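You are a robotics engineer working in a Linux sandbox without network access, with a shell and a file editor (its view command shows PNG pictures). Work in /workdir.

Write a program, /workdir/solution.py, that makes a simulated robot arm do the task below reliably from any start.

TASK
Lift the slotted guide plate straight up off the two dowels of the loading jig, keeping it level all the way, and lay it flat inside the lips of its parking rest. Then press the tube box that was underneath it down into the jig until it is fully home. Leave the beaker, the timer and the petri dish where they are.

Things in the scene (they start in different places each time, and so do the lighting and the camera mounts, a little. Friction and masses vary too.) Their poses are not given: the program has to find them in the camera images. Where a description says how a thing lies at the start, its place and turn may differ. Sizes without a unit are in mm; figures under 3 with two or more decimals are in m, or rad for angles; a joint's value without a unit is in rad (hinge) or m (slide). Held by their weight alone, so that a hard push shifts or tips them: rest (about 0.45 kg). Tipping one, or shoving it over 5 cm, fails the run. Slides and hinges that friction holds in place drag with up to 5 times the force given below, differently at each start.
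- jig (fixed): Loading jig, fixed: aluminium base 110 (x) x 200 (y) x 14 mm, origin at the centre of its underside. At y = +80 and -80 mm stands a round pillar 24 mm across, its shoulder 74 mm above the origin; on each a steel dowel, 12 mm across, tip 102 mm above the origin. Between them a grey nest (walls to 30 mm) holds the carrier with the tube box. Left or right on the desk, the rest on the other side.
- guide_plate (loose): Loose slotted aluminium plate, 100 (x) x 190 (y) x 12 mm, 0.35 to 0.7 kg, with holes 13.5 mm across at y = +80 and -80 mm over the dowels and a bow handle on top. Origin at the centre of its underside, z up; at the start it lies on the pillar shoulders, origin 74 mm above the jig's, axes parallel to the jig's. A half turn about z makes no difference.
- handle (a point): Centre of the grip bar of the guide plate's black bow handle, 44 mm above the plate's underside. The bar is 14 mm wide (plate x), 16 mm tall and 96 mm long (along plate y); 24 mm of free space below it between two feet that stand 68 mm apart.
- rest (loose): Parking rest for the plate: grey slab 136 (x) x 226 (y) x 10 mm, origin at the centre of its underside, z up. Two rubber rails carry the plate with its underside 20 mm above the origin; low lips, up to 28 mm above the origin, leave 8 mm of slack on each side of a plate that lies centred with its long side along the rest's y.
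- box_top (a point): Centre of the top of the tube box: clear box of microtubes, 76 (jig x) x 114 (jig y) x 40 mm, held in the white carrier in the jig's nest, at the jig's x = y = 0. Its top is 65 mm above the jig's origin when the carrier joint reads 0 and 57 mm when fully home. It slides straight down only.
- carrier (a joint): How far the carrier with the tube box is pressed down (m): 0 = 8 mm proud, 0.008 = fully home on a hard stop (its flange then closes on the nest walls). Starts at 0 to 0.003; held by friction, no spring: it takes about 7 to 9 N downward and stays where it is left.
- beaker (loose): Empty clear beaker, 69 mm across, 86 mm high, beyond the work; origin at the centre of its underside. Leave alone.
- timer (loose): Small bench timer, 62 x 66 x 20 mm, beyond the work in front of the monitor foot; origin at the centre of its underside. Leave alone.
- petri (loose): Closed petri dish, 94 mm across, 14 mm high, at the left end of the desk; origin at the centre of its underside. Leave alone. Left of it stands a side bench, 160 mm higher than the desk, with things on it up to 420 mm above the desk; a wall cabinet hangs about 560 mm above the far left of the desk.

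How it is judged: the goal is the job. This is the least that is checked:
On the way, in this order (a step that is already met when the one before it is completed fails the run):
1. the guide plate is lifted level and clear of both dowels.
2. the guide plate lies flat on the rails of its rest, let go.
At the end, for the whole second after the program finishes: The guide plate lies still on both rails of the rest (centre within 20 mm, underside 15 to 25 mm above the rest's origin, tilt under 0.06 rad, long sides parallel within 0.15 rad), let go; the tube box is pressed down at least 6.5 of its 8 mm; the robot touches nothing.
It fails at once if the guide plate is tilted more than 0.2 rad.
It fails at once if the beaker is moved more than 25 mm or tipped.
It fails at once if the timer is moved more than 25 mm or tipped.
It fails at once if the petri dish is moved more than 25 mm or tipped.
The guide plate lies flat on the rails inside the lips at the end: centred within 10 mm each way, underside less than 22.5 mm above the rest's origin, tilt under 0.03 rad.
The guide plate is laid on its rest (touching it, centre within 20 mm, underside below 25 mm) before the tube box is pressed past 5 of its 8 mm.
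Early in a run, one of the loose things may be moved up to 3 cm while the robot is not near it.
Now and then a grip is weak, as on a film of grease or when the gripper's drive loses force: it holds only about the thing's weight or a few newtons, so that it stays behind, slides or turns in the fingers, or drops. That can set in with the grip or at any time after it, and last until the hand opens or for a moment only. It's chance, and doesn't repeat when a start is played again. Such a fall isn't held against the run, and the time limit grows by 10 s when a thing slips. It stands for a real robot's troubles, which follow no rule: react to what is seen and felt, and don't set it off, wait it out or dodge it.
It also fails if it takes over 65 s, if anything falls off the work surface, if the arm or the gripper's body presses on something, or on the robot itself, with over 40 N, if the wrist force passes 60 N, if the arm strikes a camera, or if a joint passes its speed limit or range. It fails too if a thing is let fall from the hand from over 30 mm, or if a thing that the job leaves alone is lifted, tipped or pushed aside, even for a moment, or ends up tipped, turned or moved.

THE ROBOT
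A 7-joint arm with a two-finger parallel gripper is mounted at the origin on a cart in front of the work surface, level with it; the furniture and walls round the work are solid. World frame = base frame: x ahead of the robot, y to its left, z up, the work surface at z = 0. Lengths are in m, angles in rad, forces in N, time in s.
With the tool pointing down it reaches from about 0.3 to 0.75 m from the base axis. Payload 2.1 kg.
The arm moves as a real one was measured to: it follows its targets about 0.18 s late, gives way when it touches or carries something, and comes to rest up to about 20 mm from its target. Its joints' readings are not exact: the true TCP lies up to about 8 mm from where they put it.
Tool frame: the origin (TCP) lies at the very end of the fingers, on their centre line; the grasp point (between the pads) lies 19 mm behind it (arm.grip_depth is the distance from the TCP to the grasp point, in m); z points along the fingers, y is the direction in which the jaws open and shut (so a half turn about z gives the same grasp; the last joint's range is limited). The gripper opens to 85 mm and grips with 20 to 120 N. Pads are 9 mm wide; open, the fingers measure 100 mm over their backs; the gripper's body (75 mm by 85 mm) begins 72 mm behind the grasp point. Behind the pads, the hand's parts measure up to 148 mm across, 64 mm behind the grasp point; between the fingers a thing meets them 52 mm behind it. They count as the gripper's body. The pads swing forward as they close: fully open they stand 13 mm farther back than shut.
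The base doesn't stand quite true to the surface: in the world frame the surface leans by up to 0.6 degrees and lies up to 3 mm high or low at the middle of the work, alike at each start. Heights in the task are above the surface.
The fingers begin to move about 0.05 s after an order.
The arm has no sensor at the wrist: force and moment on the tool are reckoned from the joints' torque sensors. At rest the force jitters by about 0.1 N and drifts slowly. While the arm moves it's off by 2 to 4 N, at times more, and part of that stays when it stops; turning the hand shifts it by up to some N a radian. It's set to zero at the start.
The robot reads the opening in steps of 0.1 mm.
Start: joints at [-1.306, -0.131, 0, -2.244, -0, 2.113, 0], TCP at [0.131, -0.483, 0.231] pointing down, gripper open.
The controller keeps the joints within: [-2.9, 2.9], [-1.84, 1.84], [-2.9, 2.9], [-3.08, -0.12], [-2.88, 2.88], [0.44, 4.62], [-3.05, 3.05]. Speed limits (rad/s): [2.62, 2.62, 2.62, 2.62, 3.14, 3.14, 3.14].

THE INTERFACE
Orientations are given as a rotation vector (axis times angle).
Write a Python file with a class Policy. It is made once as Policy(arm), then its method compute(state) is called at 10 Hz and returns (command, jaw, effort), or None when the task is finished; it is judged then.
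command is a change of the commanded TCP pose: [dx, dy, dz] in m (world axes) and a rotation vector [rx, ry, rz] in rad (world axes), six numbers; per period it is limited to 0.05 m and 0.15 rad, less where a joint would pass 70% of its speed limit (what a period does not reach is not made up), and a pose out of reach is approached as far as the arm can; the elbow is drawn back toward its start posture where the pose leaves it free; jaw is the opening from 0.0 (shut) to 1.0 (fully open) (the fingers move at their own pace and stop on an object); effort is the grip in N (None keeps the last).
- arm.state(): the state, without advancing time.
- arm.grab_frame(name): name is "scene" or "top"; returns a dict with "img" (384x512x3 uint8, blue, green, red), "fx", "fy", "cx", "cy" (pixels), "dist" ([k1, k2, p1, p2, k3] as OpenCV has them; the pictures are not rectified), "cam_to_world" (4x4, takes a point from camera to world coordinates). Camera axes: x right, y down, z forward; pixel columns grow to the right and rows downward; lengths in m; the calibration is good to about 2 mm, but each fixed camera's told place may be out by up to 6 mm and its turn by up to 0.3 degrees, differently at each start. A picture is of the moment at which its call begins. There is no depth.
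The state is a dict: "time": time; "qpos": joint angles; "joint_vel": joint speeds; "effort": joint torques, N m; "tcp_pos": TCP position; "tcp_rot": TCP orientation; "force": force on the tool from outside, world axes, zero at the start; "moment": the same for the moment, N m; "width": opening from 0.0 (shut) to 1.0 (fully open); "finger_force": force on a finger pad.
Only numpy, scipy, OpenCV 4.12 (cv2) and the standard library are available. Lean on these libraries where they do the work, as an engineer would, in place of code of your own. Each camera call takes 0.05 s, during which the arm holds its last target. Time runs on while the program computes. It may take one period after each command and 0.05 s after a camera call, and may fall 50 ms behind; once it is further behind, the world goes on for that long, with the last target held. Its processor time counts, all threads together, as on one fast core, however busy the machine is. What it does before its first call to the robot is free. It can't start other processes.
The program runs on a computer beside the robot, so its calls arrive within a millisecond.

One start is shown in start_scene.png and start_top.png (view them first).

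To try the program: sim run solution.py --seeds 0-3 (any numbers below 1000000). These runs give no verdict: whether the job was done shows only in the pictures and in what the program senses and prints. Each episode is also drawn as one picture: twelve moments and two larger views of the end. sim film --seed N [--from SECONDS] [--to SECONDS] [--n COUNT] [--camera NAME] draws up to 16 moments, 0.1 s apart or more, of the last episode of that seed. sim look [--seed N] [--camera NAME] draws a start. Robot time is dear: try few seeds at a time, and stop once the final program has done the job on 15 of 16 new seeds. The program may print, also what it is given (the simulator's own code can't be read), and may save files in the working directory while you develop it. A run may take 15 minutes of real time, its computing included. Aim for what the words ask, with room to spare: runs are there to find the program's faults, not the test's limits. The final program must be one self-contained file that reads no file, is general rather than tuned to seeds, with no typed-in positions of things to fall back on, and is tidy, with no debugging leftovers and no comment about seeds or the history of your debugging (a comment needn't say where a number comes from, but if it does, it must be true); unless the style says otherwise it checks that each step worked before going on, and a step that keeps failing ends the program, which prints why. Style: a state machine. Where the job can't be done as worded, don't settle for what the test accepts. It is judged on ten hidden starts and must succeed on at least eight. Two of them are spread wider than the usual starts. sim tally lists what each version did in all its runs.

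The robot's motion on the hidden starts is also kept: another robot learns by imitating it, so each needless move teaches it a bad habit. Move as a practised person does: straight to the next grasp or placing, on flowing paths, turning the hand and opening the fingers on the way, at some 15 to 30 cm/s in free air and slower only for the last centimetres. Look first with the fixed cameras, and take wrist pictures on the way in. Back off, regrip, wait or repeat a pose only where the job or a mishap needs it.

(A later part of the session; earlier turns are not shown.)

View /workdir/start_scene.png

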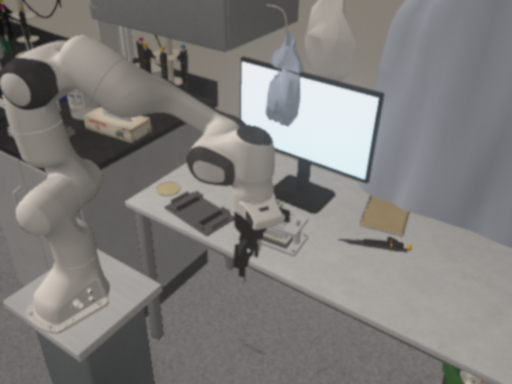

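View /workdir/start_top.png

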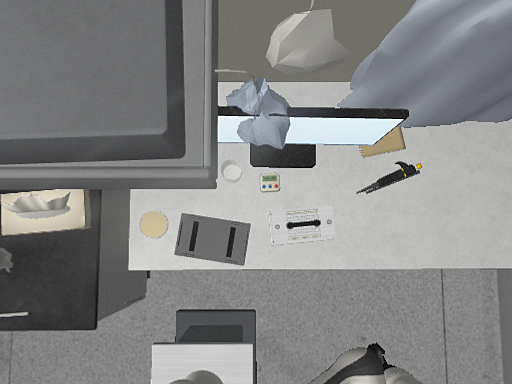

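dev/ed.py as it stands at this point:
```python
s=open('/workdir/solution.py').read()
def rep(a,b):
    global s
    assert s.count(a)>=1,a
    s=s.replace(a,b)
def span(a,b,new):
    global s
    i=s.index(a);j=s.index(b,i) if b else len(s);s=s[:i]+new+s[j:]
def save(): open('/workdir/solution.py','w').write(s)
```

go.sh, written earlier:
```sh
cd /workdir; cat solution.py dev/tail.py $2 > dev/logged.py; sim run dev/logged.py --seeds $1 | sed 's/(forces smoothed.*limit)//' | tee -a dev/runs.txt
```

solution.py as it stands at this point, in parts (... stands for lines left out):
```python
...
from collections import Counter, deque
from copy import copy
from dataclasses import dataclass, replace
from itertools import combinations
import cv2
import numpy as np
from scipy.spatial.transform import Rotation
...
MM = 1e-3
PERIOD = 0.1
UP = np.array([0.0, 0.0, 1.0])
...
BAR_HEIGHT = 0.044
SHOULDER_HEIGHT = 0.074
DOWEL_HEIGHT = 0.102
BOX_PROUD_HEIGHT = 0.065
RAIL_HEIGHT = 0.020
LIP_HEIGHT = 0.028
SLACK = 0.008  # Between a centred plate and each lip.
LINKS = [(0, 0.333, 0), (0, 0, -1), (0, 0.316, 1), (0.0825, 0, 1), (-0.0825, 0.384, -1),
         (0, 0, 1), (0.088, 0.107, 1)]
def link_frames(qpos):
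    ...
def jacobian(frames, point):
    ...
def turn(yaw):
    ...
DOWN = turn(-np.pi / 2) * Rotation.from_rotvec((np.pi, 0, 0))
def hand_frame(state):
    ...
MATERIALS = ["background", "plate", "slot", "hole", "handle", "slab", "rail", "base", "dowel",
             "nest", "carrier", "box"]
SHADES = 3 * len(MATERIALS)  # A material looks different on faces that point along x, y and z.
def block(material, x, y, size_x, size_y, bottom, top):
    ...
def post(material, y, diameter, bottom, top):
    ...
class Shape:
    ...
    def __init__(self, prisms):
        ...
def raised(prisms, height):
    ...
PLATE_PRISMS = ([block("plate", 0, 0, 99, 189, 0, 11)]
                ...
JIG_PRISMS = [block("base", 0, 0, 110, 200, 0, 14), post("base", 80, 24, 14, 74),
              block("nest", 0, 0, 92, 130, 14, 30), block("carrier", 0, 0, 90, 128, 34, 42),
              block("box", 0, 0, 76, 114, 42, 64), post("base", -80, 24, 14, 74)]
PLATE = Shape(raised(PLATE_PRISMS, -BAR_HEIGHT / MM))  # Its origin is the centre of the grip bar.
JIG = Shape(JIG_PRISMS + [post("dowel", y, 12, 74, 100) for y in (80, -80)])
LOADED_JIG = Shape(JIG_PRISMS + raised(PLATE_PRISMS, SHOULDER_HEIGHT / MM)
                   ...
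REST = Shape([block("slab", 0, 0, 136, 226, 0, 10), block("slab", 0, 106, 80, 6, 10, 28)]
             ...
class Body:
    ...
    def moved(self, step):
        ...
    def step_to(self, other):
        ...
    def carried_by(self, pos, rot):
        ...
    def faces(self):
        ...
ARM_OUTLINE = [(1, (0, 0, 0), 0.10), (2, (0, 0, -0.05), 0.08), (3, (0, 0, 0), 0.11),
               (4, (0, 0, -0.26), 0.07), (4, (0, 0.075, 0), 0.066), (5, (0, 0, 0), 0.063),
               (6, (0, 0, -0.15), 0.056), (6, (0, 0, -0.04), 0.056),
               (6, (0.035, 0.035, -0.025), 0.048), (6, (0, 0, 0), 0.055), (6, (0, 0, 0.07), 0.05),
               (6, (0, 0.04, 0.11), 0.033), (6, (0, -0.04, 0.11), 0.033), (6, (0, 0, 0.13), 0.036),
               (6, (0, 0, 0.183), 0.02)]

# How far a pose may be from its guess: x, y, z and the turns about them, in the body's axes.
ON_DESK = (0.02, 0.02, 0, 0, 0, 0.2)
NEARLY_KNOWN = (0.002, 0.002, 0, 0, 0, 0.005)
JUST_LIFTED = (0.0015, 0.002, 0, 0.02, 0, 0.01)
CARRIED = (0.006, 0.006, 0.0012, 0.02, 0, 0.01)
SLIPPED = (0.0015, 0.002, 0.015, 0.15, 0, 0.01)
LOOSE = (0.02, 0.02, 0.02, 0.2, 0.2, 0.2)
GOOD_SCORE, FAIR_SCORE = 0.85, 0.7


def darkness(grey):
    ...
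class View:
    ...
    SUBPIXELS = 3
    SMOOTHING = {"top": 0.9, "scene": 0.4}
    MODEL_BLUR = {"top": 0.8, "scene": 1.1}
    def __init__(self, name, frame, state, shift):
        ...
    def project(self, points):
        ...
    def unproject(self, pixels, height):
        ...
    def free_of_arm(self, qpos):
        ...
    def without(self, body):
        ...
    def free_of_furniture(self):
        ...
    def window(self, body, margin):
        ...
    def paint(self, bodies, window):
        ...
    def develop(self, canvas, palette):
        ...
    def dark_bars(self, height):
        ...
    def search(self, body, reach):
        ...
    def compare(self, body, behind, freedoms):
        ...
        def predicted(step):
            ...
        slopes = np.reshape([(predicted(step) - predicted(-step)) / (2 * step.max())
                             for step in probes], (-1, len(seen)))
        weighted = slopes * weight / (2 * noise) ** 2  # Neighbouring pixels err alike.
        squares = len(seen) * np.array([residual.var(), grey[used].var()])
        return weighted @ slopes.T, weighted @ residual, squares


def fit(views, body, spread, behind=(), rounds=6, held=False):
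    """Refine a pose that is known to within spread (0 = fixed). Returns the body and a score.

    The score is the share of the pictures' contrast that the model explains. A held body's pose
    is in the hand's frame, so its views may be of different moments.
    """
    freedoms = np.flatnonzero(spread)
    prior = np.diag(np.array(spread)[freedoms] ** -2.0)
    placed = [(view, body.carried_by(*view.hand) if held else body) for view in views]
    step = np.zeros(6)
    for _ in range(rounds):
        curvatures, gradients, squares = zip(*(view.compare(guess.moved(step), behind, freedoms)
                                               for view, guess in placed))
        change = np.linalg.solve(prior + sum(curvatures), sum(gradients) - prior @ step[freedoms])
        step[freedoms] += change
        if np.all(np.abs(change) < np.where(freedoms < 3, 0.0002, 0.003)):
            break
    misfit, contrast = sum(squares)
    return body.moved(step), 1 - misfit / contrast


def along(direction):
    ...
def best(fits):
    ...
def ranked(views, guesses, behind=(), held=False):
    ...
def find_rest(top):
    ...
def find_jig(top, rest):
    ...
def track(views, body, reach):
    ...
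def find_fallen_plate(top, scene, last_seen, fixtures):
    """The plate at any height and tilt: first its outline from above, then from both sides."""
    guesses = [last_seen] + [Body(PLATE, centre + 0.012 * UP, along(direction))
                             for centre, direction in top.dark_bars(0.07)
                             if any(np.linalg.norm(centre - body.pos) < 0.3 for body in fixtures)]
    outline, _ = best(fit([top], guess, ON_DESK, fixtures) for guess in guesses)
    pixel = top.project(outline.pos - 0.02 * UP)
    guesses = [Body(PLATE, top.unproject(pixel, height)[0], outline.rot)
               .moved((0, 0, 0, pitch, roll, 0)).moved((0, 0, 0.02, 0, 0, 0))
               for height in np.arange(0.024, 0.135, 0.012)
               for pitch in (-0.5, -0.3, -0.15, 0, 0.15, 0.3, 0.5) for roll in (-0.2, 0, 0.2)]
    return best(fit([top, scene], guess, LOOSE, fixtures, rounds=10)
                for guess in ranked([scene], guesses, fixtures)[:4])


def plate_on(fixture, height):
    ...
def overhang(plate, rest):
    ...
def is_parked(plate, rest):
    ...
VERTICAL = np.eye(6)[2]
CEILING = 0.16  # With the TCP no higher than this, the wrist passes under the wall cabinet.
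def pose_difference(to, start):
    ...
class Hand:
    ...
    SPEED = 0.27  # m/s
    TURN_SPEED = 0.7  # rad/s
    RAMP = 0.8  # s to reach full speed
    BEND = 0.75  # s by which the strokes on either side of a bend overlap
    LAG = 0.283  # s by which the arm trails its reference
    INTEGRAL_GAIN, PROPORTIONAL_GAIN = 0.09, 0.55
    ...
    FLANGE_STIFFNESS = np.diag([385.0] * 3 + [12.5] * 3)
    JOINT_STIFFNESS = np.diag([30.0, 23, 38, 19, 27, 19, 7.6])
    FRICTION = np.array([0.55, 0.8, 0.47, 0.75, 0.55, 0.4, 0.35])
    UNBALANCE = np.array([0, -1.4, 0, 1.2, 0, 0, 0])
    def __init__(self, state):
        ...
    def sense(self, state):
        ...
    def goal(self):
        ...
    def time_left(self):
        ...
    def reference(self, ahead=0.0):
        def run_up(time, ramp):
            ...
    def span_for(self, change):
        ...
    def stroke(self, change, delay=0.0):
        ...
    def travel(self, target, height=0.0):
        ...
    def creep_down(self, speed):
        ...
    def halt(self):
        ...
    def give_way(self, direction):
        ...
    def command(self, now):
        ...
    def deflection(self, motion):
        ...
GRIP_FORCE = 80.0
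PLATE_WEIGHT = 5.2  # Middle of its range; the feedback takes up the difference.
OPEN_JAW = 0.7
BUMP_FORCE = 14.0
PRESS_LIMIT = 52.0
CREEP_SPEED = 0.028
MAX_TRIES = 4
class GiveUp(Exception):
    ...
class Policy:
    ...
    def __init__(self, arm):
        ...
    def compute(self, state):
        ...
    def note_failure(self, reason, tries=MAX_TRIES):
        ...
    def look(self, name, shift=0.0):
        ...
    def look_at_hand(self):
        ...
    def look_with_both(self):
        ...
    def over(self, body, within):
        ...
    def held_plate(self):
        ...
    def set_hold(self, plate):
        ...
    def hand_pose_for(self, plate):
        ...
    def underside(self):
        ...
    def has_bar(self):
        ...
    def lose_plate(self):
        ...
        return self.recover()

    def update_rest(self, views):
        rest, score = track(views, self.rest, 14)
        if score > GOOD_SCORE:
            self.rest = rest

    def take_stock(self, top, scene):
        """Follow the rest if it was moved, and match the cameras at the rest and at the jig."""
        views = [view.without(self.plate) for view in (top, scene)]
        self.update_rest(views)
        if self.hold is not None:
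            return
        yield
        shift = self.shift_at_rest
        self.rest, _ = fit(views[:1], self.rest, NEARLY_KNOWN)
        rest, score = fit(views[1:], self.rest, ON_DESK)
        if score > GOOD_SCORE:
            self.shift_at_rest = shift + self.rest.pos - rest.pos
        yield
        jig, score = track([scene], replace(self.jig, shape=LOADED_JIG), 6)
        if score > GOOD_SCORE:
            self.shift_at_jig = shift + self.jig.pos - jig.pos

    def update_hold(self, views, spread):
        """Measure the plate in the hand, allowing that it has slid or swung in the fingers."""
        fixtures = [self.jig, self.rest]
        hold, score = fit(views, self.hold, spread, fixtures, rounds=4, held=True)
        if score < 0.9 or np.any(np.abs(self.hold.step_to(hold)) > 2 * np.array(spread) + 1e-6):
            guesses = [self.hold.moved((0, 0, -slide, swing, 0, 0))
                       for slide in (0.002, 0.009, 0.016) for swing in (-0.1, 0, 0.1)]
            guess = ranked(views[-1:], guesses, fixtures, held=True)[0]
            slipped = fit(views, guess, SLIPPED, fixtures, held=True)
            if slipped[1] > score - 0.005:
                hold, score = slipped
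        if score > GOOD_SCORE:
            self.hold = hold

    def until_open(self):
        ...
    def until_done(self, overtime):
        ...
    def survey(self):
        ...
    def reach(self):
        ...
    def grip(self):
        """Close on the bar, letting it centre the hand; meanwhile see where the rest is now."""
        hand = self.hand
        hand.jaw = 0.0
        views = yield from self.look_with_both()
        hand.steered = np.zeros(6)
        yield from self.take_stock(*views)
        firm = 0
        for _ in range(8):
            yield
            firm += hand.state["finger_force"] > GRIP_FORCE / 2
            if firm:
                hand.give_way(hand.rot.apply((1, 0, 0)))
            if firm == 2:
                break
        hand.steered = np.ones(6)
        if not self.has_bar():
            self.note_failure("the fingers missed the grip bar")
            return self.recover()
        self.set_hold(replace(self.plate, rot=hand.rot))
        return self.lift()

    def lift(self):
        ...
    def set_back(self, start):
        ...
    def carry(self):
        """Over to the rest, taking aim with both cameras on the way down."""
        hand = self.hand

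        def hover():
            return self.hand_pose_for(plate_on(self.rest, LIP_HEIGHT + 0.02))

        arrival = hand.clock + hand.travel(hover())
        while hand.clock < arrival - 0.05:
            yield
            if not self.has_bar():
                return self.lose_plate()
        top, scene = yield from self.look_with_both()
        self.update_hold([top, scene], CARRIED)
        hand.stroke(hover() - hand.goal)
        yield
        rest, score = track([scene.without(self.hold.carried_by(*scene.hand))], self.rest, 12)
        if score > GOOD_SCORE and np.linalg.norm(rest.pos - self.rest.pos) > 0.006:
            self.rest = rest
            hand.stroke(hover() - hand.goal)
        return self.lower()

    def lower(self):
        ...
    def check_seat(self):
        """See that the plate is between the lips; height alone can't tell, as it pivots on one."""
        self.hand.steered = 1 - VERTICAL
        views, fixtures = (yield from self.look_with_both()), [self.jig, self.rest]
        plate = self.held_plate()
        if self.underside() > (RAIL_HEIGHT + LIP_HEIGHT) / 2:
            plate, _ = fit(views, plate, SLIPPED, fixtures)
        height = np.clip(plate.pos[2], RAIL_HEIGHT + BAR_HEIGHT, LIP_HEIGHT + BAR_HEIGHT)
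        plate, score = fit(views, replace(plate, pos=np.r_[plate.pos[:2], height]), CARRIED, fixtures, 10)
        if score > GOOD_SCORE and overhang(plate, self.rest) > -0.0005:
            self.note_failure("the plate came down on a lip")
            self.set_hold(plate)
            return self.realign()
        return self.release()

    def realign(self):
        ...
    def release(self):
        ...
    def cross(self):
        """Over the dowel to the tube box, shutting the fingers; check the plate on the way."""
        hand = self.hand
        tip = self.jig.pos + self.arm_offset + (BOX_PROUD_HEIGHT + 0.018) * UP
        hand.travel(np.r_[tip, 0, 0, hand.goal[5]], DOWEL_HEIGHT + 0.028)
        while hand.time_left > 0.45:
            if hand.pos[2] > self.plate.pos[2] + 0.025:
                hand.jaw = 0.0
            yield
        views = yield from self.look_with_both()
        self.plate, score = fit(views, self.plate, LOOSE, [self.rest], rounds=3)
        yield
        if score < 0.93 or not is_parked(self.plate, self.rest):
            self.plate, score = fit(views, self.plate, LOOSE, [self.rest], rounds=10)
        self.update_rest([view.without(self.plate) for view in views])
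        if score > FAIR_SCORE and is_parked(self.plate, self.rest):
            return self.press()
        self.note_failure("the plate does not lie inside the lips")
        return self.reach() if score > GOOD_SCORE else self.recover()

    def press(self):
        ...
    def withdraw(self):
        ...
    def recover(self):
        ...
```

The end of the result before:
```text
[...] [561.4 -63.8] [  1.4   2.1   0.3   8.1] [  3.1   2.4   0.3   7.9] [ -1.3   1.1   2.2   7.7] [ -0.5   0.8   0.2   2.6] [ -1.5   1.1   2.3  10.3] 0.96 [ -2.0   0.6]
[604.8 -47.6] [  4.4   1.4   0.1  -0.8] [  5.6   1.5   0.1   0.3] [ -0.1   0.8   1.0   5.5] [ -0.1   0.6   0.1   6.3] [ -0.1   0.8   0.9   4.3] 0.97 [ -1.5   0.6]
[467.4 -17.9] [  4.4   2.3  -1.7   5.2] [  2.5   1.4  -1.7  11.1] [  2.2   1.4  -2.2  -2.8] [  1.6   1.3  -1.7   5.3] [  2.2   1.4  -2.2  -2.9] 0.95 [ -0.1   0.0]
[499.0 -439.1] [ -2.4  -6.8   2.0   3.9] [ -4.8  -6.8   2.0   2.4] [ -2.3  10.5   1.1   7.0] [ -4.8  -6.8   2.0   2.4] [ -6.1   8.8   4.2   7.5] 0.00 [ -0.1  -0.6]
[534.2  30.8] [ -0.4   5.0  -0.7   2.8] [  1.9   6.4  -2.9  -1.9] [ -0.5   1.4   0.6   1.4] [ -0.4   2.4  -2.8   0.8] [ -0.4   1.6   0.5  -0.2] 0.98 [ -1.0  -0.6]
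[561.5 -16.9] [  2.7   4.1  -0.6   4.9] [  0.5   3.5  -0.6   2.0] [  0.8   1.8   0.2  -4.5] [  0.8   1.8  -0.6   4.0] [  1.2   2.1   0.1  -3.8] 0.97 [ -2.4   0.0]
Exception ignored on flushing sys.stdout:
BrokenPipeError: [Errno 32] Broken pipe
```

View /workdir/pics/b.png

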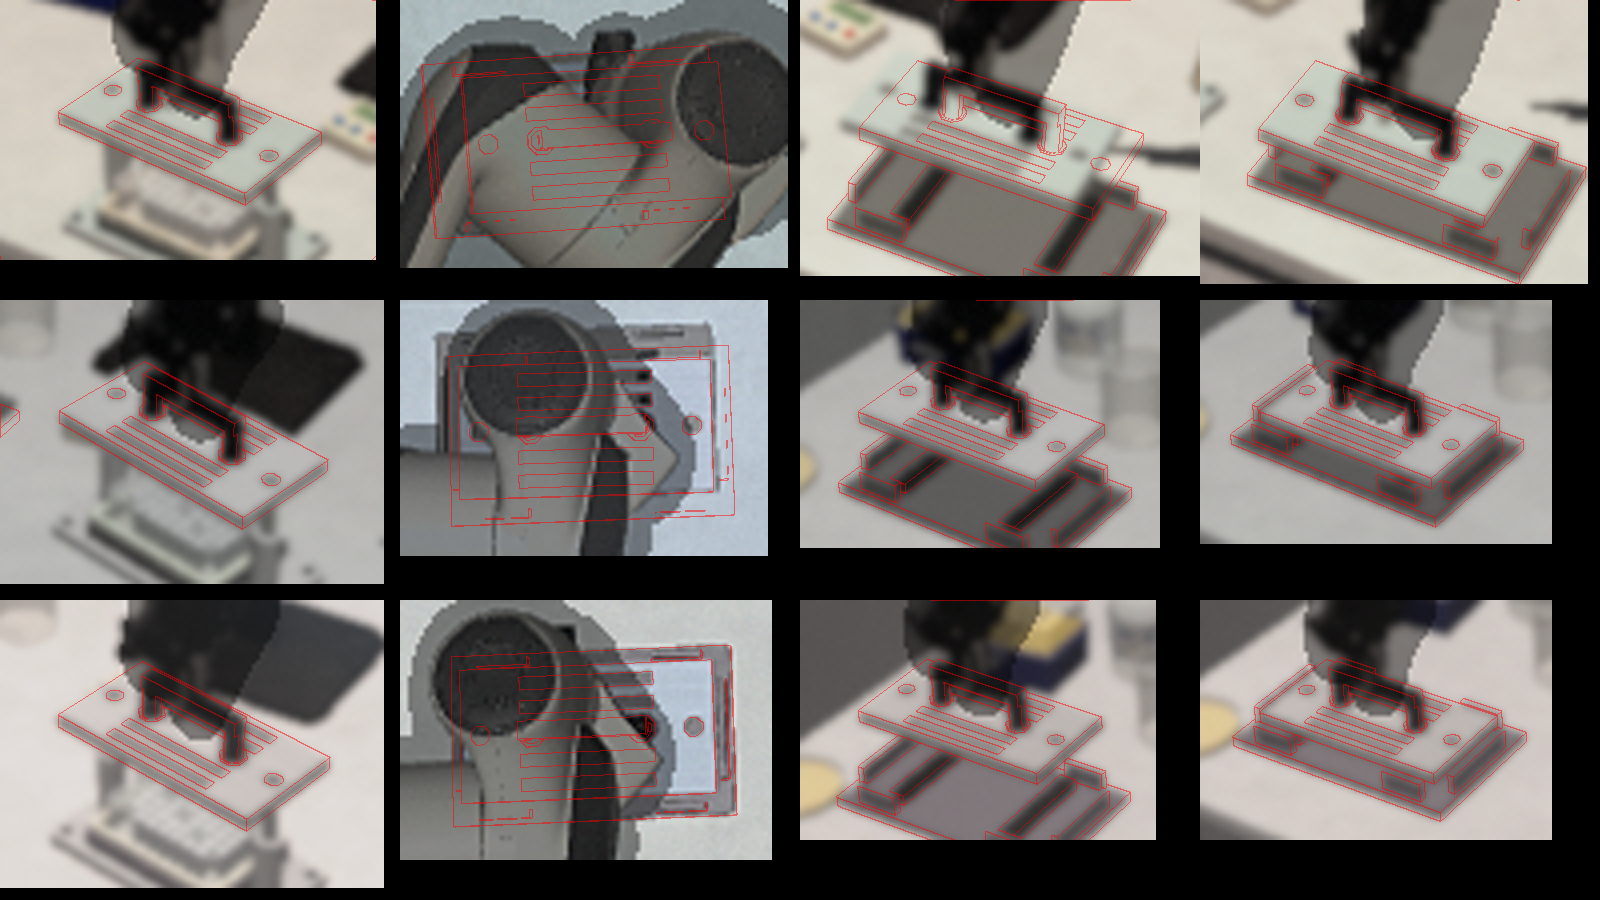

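```bash
cd /workdir/dev; python3 - <<'E'
from ed import *
span("    def take_stock(","    def update_hold(",'''    def take_stock(self, top, scene):
        """Match the cameras at the jig and at the rest, and follow the rest if it was moved."""
        shift = self.shift_at_rest
        jig, score = track([scene], replace(self.jig, shape=LOADED_JIG), 6)
        if score > GOOD_SCORE:
            self.shift_at_jig = shift + self.jig.pos - jig.pos
        yield
        self.update_rest([top])
        yield
        rest, score = track([scene.without(jig)], self.rest, 12)
        if score > GOOD_SCORE:
            self.shift_at_rest = shift + self.rest.pos - rest.pos
            if np.linalg.norm(self.shift_at_rest - self.shift_at_jig) > 0.007:
                self.shift_at_rest = self.shift_at_jig  # The rest moved between the two pictures.
                self.rest = replace(rest, pos=rest.pos + self.shift_at_rest - shift)

''')
rep("        yield from self.take_stock(*views)\n","        if self.hold is None:\n            yield from self.take_stock(*(yield from self.look_with_both()))\n        hand.steered = np.zeros(6)\n")
rep("        views = yield from self.look_with_both()\n        hand.steered = np.zeros(6)\n        if self.hold","        if self.hold")
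rep("            yield from self.take_stock(*(yield from self.look_with_both()))\n        hand.steered = np.zeros(6)\n","            yield from self.take_stock()\n")
rep("        hand.jaw = 0.0\n        if self.hold","        hand.jaw, hand.steered = 0.0, np.zeros(6)\n        if self.hold")
rep("def take_stock(self, top, scene):","def take_stock(self):");rep("        shift = self.shift_at_rest\n","        top, scene = yield from self.look_with_both()\n        shift = self.shift_at_rest\n")
rep("CARRIED = (0.006, 0.006, 0.0012,","CARRIED = (0.006, 0.006, 0,")
rep("JUST_LIFTED = (0.0015,","JUST_LIFTED = (0.002,")
rep("fixtures, rounds=4, held=True)\n        if score < 0.9 or np.any(np.abs(self.hold.step_to(hold)) > 2 * np.array(spread) + 1e-6):","fixtures, held=True)\n        strayed = np.any(np.abs(self.hold.step_to(hold)) > 2 * np.array(spread) + 1e-6)\n        if strayed or score < 0.88:")
rep("if slipped[1] > score - 0.005:","if slipped[1] > score + (-0.005 if strayed else 0.02):")
rep("rounds=6, held","rounds=10, held");rep(", rounds=10)",")");rep("fixtures, 10)","fixtures)")
rep("0.0002, 0.003)","0.0003, 0.004)")
rep("self.rest.pos) > 0.006:","self.rest.pos) > 0.0045:")
save()
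E
cd ..; bash dev/go.sh 17; bash dev/go.sh 20-26; sed -n '/^# -* state machine/,$p' solution.py
```

```text
seed 17: ran (17.46 s, 0.11 s of it while the program computed)
  peaks : {'wrist_N': 23.93, 'joint_speed': 0.3}
  printed:
    /workdir/data/d_1799218665104248344.pkl
    jig [ 455.  -172.2  -58.3] rest [ 498.5 -454.2   53.2] underside 21.9
    PARK [  2.4   0.7  65.    0.4 -17.2  -3.1] margin 5.3
    The plate is parked, and the tube box went 5.0 mm down to its stop.
    reach 0.0, grip 3.4, lift 4.0, carry 4.9, lower 7.2, check_seat 8.5, release 8.6, cross 9.0, press 11.8, withdraw 14.6, end 16.1 cpu [ 58.7  69.9  77.9 186.4]
seed 17 drawn, picture: /workdir/pics/film_53_17.png
1 run
seed 20: ran (18.4 s, 0.15 s of it while the program computed)
  peaks : {'wrist_N': 21.22, 'joint_speed': 0.24}
  printed:
    /workdir/data/d_1799218699293145598.pkl
    jig [ 464.5 -490.9    8.6] rest [532.5 -39.1 216.2] underside 19.3
    PARK [-2.8 -2.4 66.3  2.9  5.7  3.9] margin 4.9
    The plate is parked, and the tube box went 5.9 mm down to its stop.
    reach 0.0, grip 2.9, lift 3.5, carry 4.4, lower 7.3, check_seat 8.7, release 8.8, cross 9.2, press 12.6, withdraw 15.5, end 17.0 cpu [ 49.2  50.5 166.9 268.9]
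seed 21: ran (19.05 s, 0.2 s of it while the program computed)
  peaks : {'wrist_N': 21.21, 'joint_speed': 0.29}
  printed:
    /workdir/data/d_1799218699209438580.pkl
    jig [ 573.   -41.7 -182. ] rest [ 500.6 -451.8 -172.1] underside 20.7
    PARK [  0.1   0.4  63.9   9.5 -20.7  -0.7] margin 7.6
    The plate is parked, and the tube box went 6.7 mm down to its stop.
    reach 0.0, grip 4.1, lift 4.7, carry 5.6, lower 8.3, check_seat 9.8, release 9.9, cross 10.2, press 13.6, withdraw 16.1, end 17.6 cpu [ 49.   64.4  73.5 311. ]
seed 22: ran (17.6 s, 0.05 s of it while the program computed)
  peaks : {'wrist_N': 22.3, 'joint_speed': 0.23}
  printed:
    /workdir/data/d_1799218699401905616.pkl
    jig [ 481.1 -315.9   69.1] rest [503.7 -35.2 149.1] underside 19.7
    PARK [-0.8  0.5 64.1 -8.  -2.1  2.9] margin 6.9
    The plate is parked, and the tube box went 5.9 mm down to its stop.
    reach 0.0, grip 3.0, lift 3.6, carry 4.5, lower 6.8, check_seat 8.6, release 8.8, cross 9.1, press 11.9, withdraw 14.7, end 16.2 cpu [ 62.2  63.9 100.4 183.4]
seed 23: ran (19.22 s, 0.07 s of it while the program computed)
  peaks : {'wrist_N': 23.48, 'joint_speed': 0.3}
  printed:
    /workdir/data/d_1799218699172786223.pkl
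    jig [ 540.1   13.8 -176.6] rest [ 516.  -459.3 -130.3] underside 27.9
    PARK [  1.1   2.2  66.3   2.1  -4.  -32.8] margin 4.0
    The plate is parked, and the tube box went 4.8 mm down to its stop.
    reach 0.0, grip 4.1, lift 4.7, carry 5.6, lower 8.5, check_seat 9.7, release 9.9, cross 10.2, press 13.7, withdraw 16.3, end 17.8 cpu [ 57.8  60.3 164.6 242.5]
seed 24: ran (18.32 s, 0.07 s of it while the program computed)
  peaks : {'wrist_N': 30.12, 'joint_speed': 0.24}
  printed:
    /workdir/data/d_1799218734340588031.pkl
    jig [ 522.9 -428.6   10.7] rest [ 550.3  -82.8 -176.4] underside 19.1
    PARK [ -0.5  -3.   63.6   7.4 -17.6  -4.3] margin 4.8
    The plate is parked, and the tube box went 8.0 mm down to its stop.
    reach 0.0, grip 3.2, lift 3.8, carry 4.7, lower 7.1, check_seat 8.5, release 8.7, cross 9.0, press 12.0, withdraw 15.4, end 16.9 cpu [ 61.8  68.6  79.  242.1]
seed 25: ran (18.45 s)
  peaks : {'wrist_N': 26.38, 'joint_speed': 0.39}
  printed:
    /workdir/data/d_1799218734830306117.pkl
    jig [ 452.9 -166.9  -54.6] rest [ 526.8 -490.1  124.4] underside 23.0
    PARK [  6.3   1.7  63.1   0.8 -11.5   8.3] margin 0.9
    The plate is parked, and the tube box went 6.4 mm down to its stop.
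    reach 0.0, grip 3.3, lift 3.9, carry 4.8, lower 7.2, check_seat 8.8, release 9.0, cross 9.3, press 12.2, withdraw 15.6, end 17.1 cpu [ 56.9  63.6  79.  107.5]
seed 26: ran (18.19 s, 0.14 s of it while the program computed)
  peaks : {'wrist_N': 22.86, 'joint_speed': 0.25}
  printed:
    /workdir/data/d_1799218737587533158.pkl
    jig [584.4 -16.7  81.4] rest [ 531.3 -292.  -150.3] underside 21.5
    PARK [-1.2 -1.2 65.  -2.7  4.8 -7.8] margin 6.1
    The plate is parked, and the tube box went 4.7 mm down to its stop.
    reach 0.0, grip 4.1, lift 4.7, carry 5.6, lower 7.8, check_seat 9.3, release 9.4, cross 9.8, press 12.6, withdraw 15.3, end 16.8 cpu [ 65.   84.2  93.5 255.7]
seed 20 drawn, picture: /workdir/pics/film_60_20.png
seed 21 drawn, picture: /workdir/pics/film_60_21.png
seed 22 drawn, picture: /workdir/pics/film_60_22.png
seed 23 drawn, picture: /workdir/pics/film_60_23.png
seed 24 drawn, picture: /workdir/pics/film_60_24.png
seed 25 drawn, picture: /workdir/pics/film_60_25.png
seed 26 drawn, picture: /workdir/pics/film_60_26.png
7 run
# --------------------------------------------------------------------------------- state machine

GRIP_FORCE = 80.0
PLATE_WEIGHT = 5.2  # Middle of its range; the feedback takes up the difference.
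OPEN_JAW = 0.7
BUMP_FORCE = 14.0
PRESS_LIMIT = 52.0
CREEP_SPEED = 0.028
MAX_TRIES = 4


class GiveUp(Exception):
    """A step keeps failing."""


class Policy:
    """Each state is a generator that yields once per period and returns the next state.

    survey > reach > grip > lift > carry > lower > check_seat > release > cross > press > withdraw
    After a mishap: [set_back >] recover > reach or cross; realign > lower; cross > reach.
    """

    def __init__(self, arm):
        self.arm = arm
        self.hand = None
        self.failures = Counter()
        # Poses of things are kept as the top camera sees them.
        self.jig = self.rest = self.plate = None
        self.shift_at_jig = self.shift_at_rest = None  # Makes the scene camera agree with the top.
        self.arm_offset = None  # Takes a place as seen to the same place as the arm reads it.
        self.hold = None  # The plate in the hand's frame.
        self.open_from_above = 1  # A pixel mask, should furniture hide part of the work.
        self.state = self.survey()

    def compute(self, state):
        if self.hand is None:
            self.hand = Hand(state)
        self.hand.sense(state)
        while self.state is not None:
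            try:
                next(self.state)
                return self.hand.command(self.arm.state()["time"]), self.hand.jaw, GRIP_FORCE
            except StopIteration as transition:
                self.state = transition.value
            except GiveUp as reason:
                print(f"Giving up: {reason}.")
                self.state = None
        return None

    # Senses and helpers

    def note_failure(self, reason, tries=MAX_TRIES):
        self.failures[reason] += 1
        if self.failures[reason] >= tries:
            raise GiveUp(reason)
        print(f"Trying again at {self.hand.state['time']:.1f} s: {reason}.")

    def look(self, name, shift=0.0):
        state = self.arm.state()
        view = View(name, self.arm.grab_frame(name), state, shift)
        if name == "top":
            view.free *= self.open_from_above
        return view

    def look_at_hand(self):
        return self.look("scene", self.shift_at_rest if self.over(self.rest, 0.15) else self.shift_at_jig)

    def look_with_both(self):
        """One picture per period, so that the arm keeps moving."""
        top = self.look("top")
        yield
        return [top, self.look("scene", self.shift_at_rest)]

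    def over(self, body, within):
        return np.linalg.norm((body.pos - self.hand.pos)[:2]) < within

    def held_plate(self):
        return self.hold.carried_by(self.hand.pos, self.hand.rot)

    def set_hold(self, plate):
        back = self.hand.rot.inv()
        self.hold = Body(PLATE, back.apply(plate.pos - self.hand.pos), back * plate.rot)

    def hand_pose_for(self, plate):
        rot = plate.rot * self.hold.rot.inv()
        return np.r_[plate.pos - rot.apply(self.hold.pos), rot.as_rotvec()]

    def underside(self):
        return self.held_plate().pos[2] - BAR_HEIGHT

    def has_bar(self):
        return 0.007 < self.hand.opening < 0.018

    def lose_plate(self):
        self.note_failure("the plate slipped out of the fingers")
        return self.recover()

    def update_rest(self, views):
        rest, score = track(views, self.rest, 14)
        if score > GOOD_SCORE:
            self.rest = rest

    def take_stock(self):
        """Match the cameras at the jig and at the rest, and follow the rest if it was moved."""
        top, scene = yield from self.look_with_both()
        shift = self.shift_at_rest
        jig, score = track([scene], replace(self.jig, shape=LOADED_JIG), 6)
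        if score > GOOD_SCORE:
            self.shift_at_jig = shift + self.jig.pos - jig.pos
        yield
        self.update_rest([top])
        yield
        rest, score = track([scene.without(jig)], self.rest, 12)
        if score > GOOD_SCORE:
            self.shift_at_rest = shift + self.rest.pos - rest.pos
            if np.linalg.norm(self.shift_at_rest - self.shift_at_jig) > 0.007:
                self.shift_at_rest = self.shift_at_jig  # The rest moved between the two pictures.
                self.rest = replace(rest, pos=rest.pos + self.shift_at_rest - shift)

    def update_hold(self, views, spread):
        """Measure the plate in the hand, allowing that it has slid or swung in the fingers."""
        fixtures = [self.jig, self.rest]
        hold, score = fit(views, self.hold, spread, fixtures, held=True)
        strayed = np.any(np.abs(self.hold.step_to(hold)) > 2 * np.array(spread) + 1e-6)
        if strayed or score < 0.88:
            guesses = [self.hold.moved((0, 0, -slide, swing, 0, 0))
                       for slide in (0.002, 0.009, 0.016) for swing in (-0.1, 0, 0.1)]
            guess = ranked(views[-1:], guesses, fixtures, held=True)[0]
            slipped = fit(views, guess, SLIPPED, fixtures, held=True)
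            if slipped[1] > score + (-0.005 if strayed else 0.02):
                hold, score = slipped
        if score > GOOD_SCORE:
            self.hold = hold

    def until_open(self):
        for _ in range(15):
            yield
            if self.hand.opening > 0.02:
                return
        raise GiveUp("the fingers do not open")

    def until_done(self, overtime):
        while self.hand.time_left > -overtime:
            yield

    # States

    def survey(self):
        """Find the rest and the loaded jig before the arm hides them."""
        top, scene = self.look("top"), self.look("scene")
        self.rest, score = find_rest(top)
        if score > FAIR_SCORE:
            jig, score = find_jig(top, self.rest)
        if score <= FAIR_SCORE:
            self.note_failure("the rest or the loaded jig is not to be seen")
            self.open_from_above = top.free_of_furniture()
            yield
            return self.survey()
        clearer = max((jig, self.rest), key=lambda body: scene.free[scene.window(body, 0)].mean())
        self.shift_at_jig = self.shift_at_rest = clearer.pos - track([scene], clearer, 9)[0].pos
        self.arm_offset = -0.35 * self.shift_at_jig  # The truth tends to lie between the cameras.
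        self.jig = replace(jig, shape=JIG)
        self.plate = plate_on(jig, SHOULDER_HEIGHT)
        return self.reach()

    def reach(self):
        """Bring the open fingers down on both sides of the grip bar."""
        hand, plate = self.hand, self.plate
        tip = plate.pos + self.arm_offset - plate.rot.apply((self.arm.grip_depth - 0.001) * UP)
        hand.jaw = OPEN_JAW
        hand.travel(np.r_[tip, plate.rot.as_rotvec()], 0.0 if self.over(plate, 0.025) else CEILING)
        while hand.time_left > -0.15:
            yield
            if np.linalg.norm(hand.force) > BUMP_FORCE:
                self.note_failure("the fingers met something on the way to the handle")
                return self.recover()
        return self.grip()

    def grip(self):
        """Close on the bar, letting it centre the hand; meanwhile see where the rest is now."""
        hand = self.hand
        hand.jaw, hand.steered = 0.0, np.zeros(6)
        if self.hold is None:
            yield from self.take_stock()
        firm = 0
        for _ in range(8):
            yield
            firm += hand.state["finger_force"] > GRIP_FORCE / 2
            if firm:
                hand.give_way(hand.rot.apply((1, 0, 0)))
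            if firm == 2:
                break
        hand.steered = np.ones(6)
        if not self.has_bar():
            self.note_failure("the fingers missed the grip bar")
            return self.recover()
        self.set_hold(replace(self.plate, rot=hand.rot))
        return self.lift()

    def lift(self):
        """Straight up until the plate is seen to be level and clear of the dowels."""
        hand = self.hand
        obstacle = LIP_HEIGHT if self.over(self.rest, 0.04) else DOWEL_HEIGHT
        start, clear, cruise = hand.goal, obstacle + 0.006, obstacle + 0.024
        hand.stroke(np.r_[0, 0, max(cruise - self.underside(), 0.015), -start[3:5], 0])
        seen = False
        while not seen or self.underside() < clear:
            hand.load = min(hand.load + 1.3, PLATE_WEIGHT)
            yield
            if not self.has_bar():
                return self.lose_plate()
            if hand.state["finger_force"] < GRIP_FORCE / 2 and hand.reference()[2] < start[2] + 0.02:
                self.note_failure("the grip has gone weak")
                return self.set_back(start)
            if hand.force[2] < -PLATE_WEIGHT - BUMP_FORCE or hand.time_left < -1:
                self.note_failure("the plate sticks")
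                return self.set_back(start)
            if not seen and self.underside() > clear and hand.time_left < 0.6:
                self.update_hold([self.look_at_hand()], JUST_LIFTED)
                seen = True
                shortfall = self.hand_pose_for(plate_on(self.jig, cruise)) - hand.goal
                if shortfall[2] > 0.004 or np.linalg.norm(shortfall[3:5]) > 0.04:
                    hand.stroke(np.r_[0, 0, min(shortfall[2], CEILING - hand.goal[2]), shortfall[3:5], 0])
        return self.carry()

    def set_back(self, start):
        """Put a plate that has barely risen down again where it was."""
        hand = self.hand
        hand.halt()
        hand.load = 0.0
        hand.stroke(start - hand.goal)
        while hand.time_left > -0.2 and hand.force[2] < 5:
            if max(hand.pos[2], hand.reference()[2]) < start[2] + 0.002:
                break
            yield
        return self.recover()

    def carry(self):
        """Over to the rest, taking aim with both cameras on the way down."""
        hand = self.hand

        def hover():
            return self.hand_pose_for(plate_on(self.rest, LIP_HEIGHT + 0.02))

        arrival = hand.clock + hand.travel(hover())
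        while hand.clock < arrival - 0.05:
            yield
            if not self.has_bar():
                return self.lose_plate()
        top, scene = yield from self.look_with_both()
        self.update_hold([top, scene], CARRIED)
        hand.stroke(hover() - hand.goal)
        yield
        rest, score = track([scene.without(self.hold.carried_by(*scene.hand))], self.rest, 12)
        if score > GOOD_SCORE and np.linalg.norm(rest.pos - self.rest.pos) > 0.0045:
            self.rest = rest
            hand.stroke(hover() - hand.goal)
        return self.lower()

    def lower(self):
        """Down slowly until the rest takes the weight."""
        hand = self.hand
        hanging = deque(maxlen=8)
        while self.underside() > RAIL_HEIGHT - 0.02:
            hanging.append(hand.force[2])
            height = hand.pos[2]
            astray = np.linalg.norm((hand.goal - hand.pose)[:2]) > 0.004 and hand.time_left > -1.5
            if hand.time_left < 0.35 and not (astray and 0 < self.underside() - LIP_HEIGHT < 0.012):
                hand.creep_down(CREEP_SPEED)
            yield
            if not self.has_bar():
                return self.lose_plate()
            stalled = hand.pos[2] > height - 0.001 and hand.time_left < 0
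            if hand.force[2] - np.median(hanging) > (3.5 if stalled else 7):
                break
        else:
            raise GiveUp("the rest is not under the plate")
        hand.give_way(UP)
        return self.check_seat()

    def check_seat(self):
        """See that the plate is between the lips; height alone can't tell, as it pivots on one."""
        self.hand.steered = 1 - VERTICAL
        views, fixtures = (yield from self.look_with_both()), [self.jig, self.rest]
        plate = self.held_plate()
        if self.underside() > (RAIL_HEIGHT + LIP_HEIGHT) / 2:
            plate, _ = fit(views, plate, SLIPPED, fixtures)
        height = np.clip(plate.pos[2], RAIL_HEIGHT + BAR_HEIGHT, LIP_HEIGHT + BAR_HEIGHT)
        plate, score = fit(views, replace(plate, pos=np.r_[plate.pos[:2], height]), CARRIED, fixtures)
        if score > GOOD_SCORE and overhang(plate, self.rest) > -0.0005:
            self.note_failure("the plate came down on a lip")
            self.set_hold(plate)
            return self.realign()
        return self.release()

    def realign(self):
        """Just off the lip and over to the middle."""
        hand = self.hand
        hand.steered = np.ones(6)
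        hand.stroke(0.012 * VERTICAL)
        hand.stroke(self.hand_pose_for(plate_on(self.rest, LIP_HEIGHT + 0.012)) - hand.goal, 0.3)
        yield from self.until_done(0)
        return self.lower()

    def release(self):
        """Hand the weight over to the rails and open the fingers."""
        hand = self.hand
        hand.steered = np.zeros(6)
        hand.load = 0.0
        yield
        self.plate = self.held_plate()
        hand.jaw = 0.5
        yield from self.until_open()
        hand.steered = np.ones(6)
        return self.cross()

    def cross(self):
        """Over the dowel to the tube box, shutting the fingers; check the plate on the way."""
        hand = self.hand
        tip = self.jig.pos + self.arm_offset + (BOX_PROUD_HEIGHT + 0.018) * UP
        hand.travel(np.r_[tip, 0, 0, hand.goal[5]], DOWEL_HEIGHT + 0.028)
        while hand.time_left > 0.45:
            if hand.pos[2] > self.plate.pos[2] + 0.025:
                hand.jaw = 0.0
            yield
        views = yield from self.look_with_both()
        self.plate, score = fit(views, self.plate, LOOSE, [self.rest], rounds=3)
        yield
        if score < 0.93 or not is_parked(self.plate, self.rest):
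            self.plate, score = fit(views, self.plate, LOOSE, [self.rest])
        self.update_rest([view.without(self.plate) for view in views])
        if score > FAIR_SCORE and is_parked(self.plate, self.rest):
            return self.press()
        self.note_failure("the plate does not lie inside the lips")
        return self.reach() if score > GOOD_SCORE else self.recover()

    def press(self):
        """Push ever harder until the box has slid and then stands firm against a greater force."""
        hand = self.hand
        flex = 3.3e-5  # m/N by which the fingers and the contact yield.
        idle = deque([hand.force[2]], maxlen=10)
        while hand.force[2] < np.median(idle) + 4:
            if hand.pos[2] < BOX_PROUD_HEIGHT - 0.025:
                raise GiveUp("the tube box is not under the fingers")
            idle.append(hand.force[2])
            if hand.time_left < 0:
                hand.steered = 1 - VERTICAL
            hand.creep_down(CREEP_SPEED)
            yield
        hand.halt()
        hand.steered = np.zeros(6)
        zero, surface = np.median(idle), hand.pos[2] + flex * hand.force[2]
        depth, drag, push, strained = 0.0, 0.0, 0.0, 0
        while strained < 8:
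            last_push, push = push, hand.force[2] - zero
            ramp = 1.8 if push < 28 else 1.0
            sunk = surface - hand.pos[2] - flex * hand.force[2]
            if push < 2:
                surface, depth = hand.pos[2], 0.0
            elif sunk > depth + 0.0003:
                depth, drag, strained = sunk, min(push, last_push), 0
                ramp = 0.5  # It slides: keep it slow, so that it meets the stop gently.
            elif depth > 0.004 and push > drag + 10:
                break
            if hand.pos[2] < BOX_PROUD_HEIGHT - 0.03:
                raise GiveUp("the tube box finds no stop")
            spare = PRESS_LIMIT - np.linalg.norm(hand.force)
            strained += spare < 3 or hand.load < -1.5 * PRESS_LIMIT
            hand.load -= min(ramp, 0.2 * spare)
            yield
        while hand.load < 0:
            hand.load = min(hand.load + 10, 0.0)
            yield
        hand.give_way(UP)
        hand.steered = np.ones(6)
        if depth < 0.0035:
            self.note_failure("the tube box does not go down", tries=2)
            hand.stroke(0.015 * VERTICAL)
            yield from self.until_done(0.3)
            return self.press()
        print(f"The plate is parked, and the tube box went {depth / MM:.1f} mm down to its stop.")
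        return self.withdraw()

    def withdraw(self):
        self.hand.stroke(0.06 * VERTICAL)
        yield from self.until_done(0.2)

    def recover(self):
        """Open the hand and find the plate: still where it was gripped, or wherever it lies now."""
        hand = self.hand
        fixtures = [self.jig, self.rest]
        hand.halt()
        hand.load, hand.jaw = 0.0, OPEN_JAW
        yield from self.until_open()
        if self.over(self.plate, 0.025) and hand.force[2] < 5:
            plate, score = fit([self.look_at_hand()], self.plate, SLIPPED, fixtures)
            change = np.abs(self.plate.step_to(plate))
            if score > GOOD_SCORE and change[:3].max() < 0.004 and change[3] < 0.04:
                return self.reach()

        back = hand.goal[:2] - (0.2, 0)  # Out of the top camera's way.
        back *= max(1, 0.32 / np.linalg.norm(back))
        hand.travel(np.r_[back, CEILING, 0, 0, hand.goal[5]], CEILING)
        yield from self.until_done(0)
        views = yield from self.look_with_both()
        plate, score = find_fallen_plate(*views, self.plate, fixtures)
        if score < FAIR_SCORE:
            self.note_failure("the plate is not to be seen", tries=2)
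            return self.recover()
        self.plate = plate
        self.update_rest([view.without(plate) for view in views])
        return self.cross() if is_parked(plate, self.rest) else self.reach()
```

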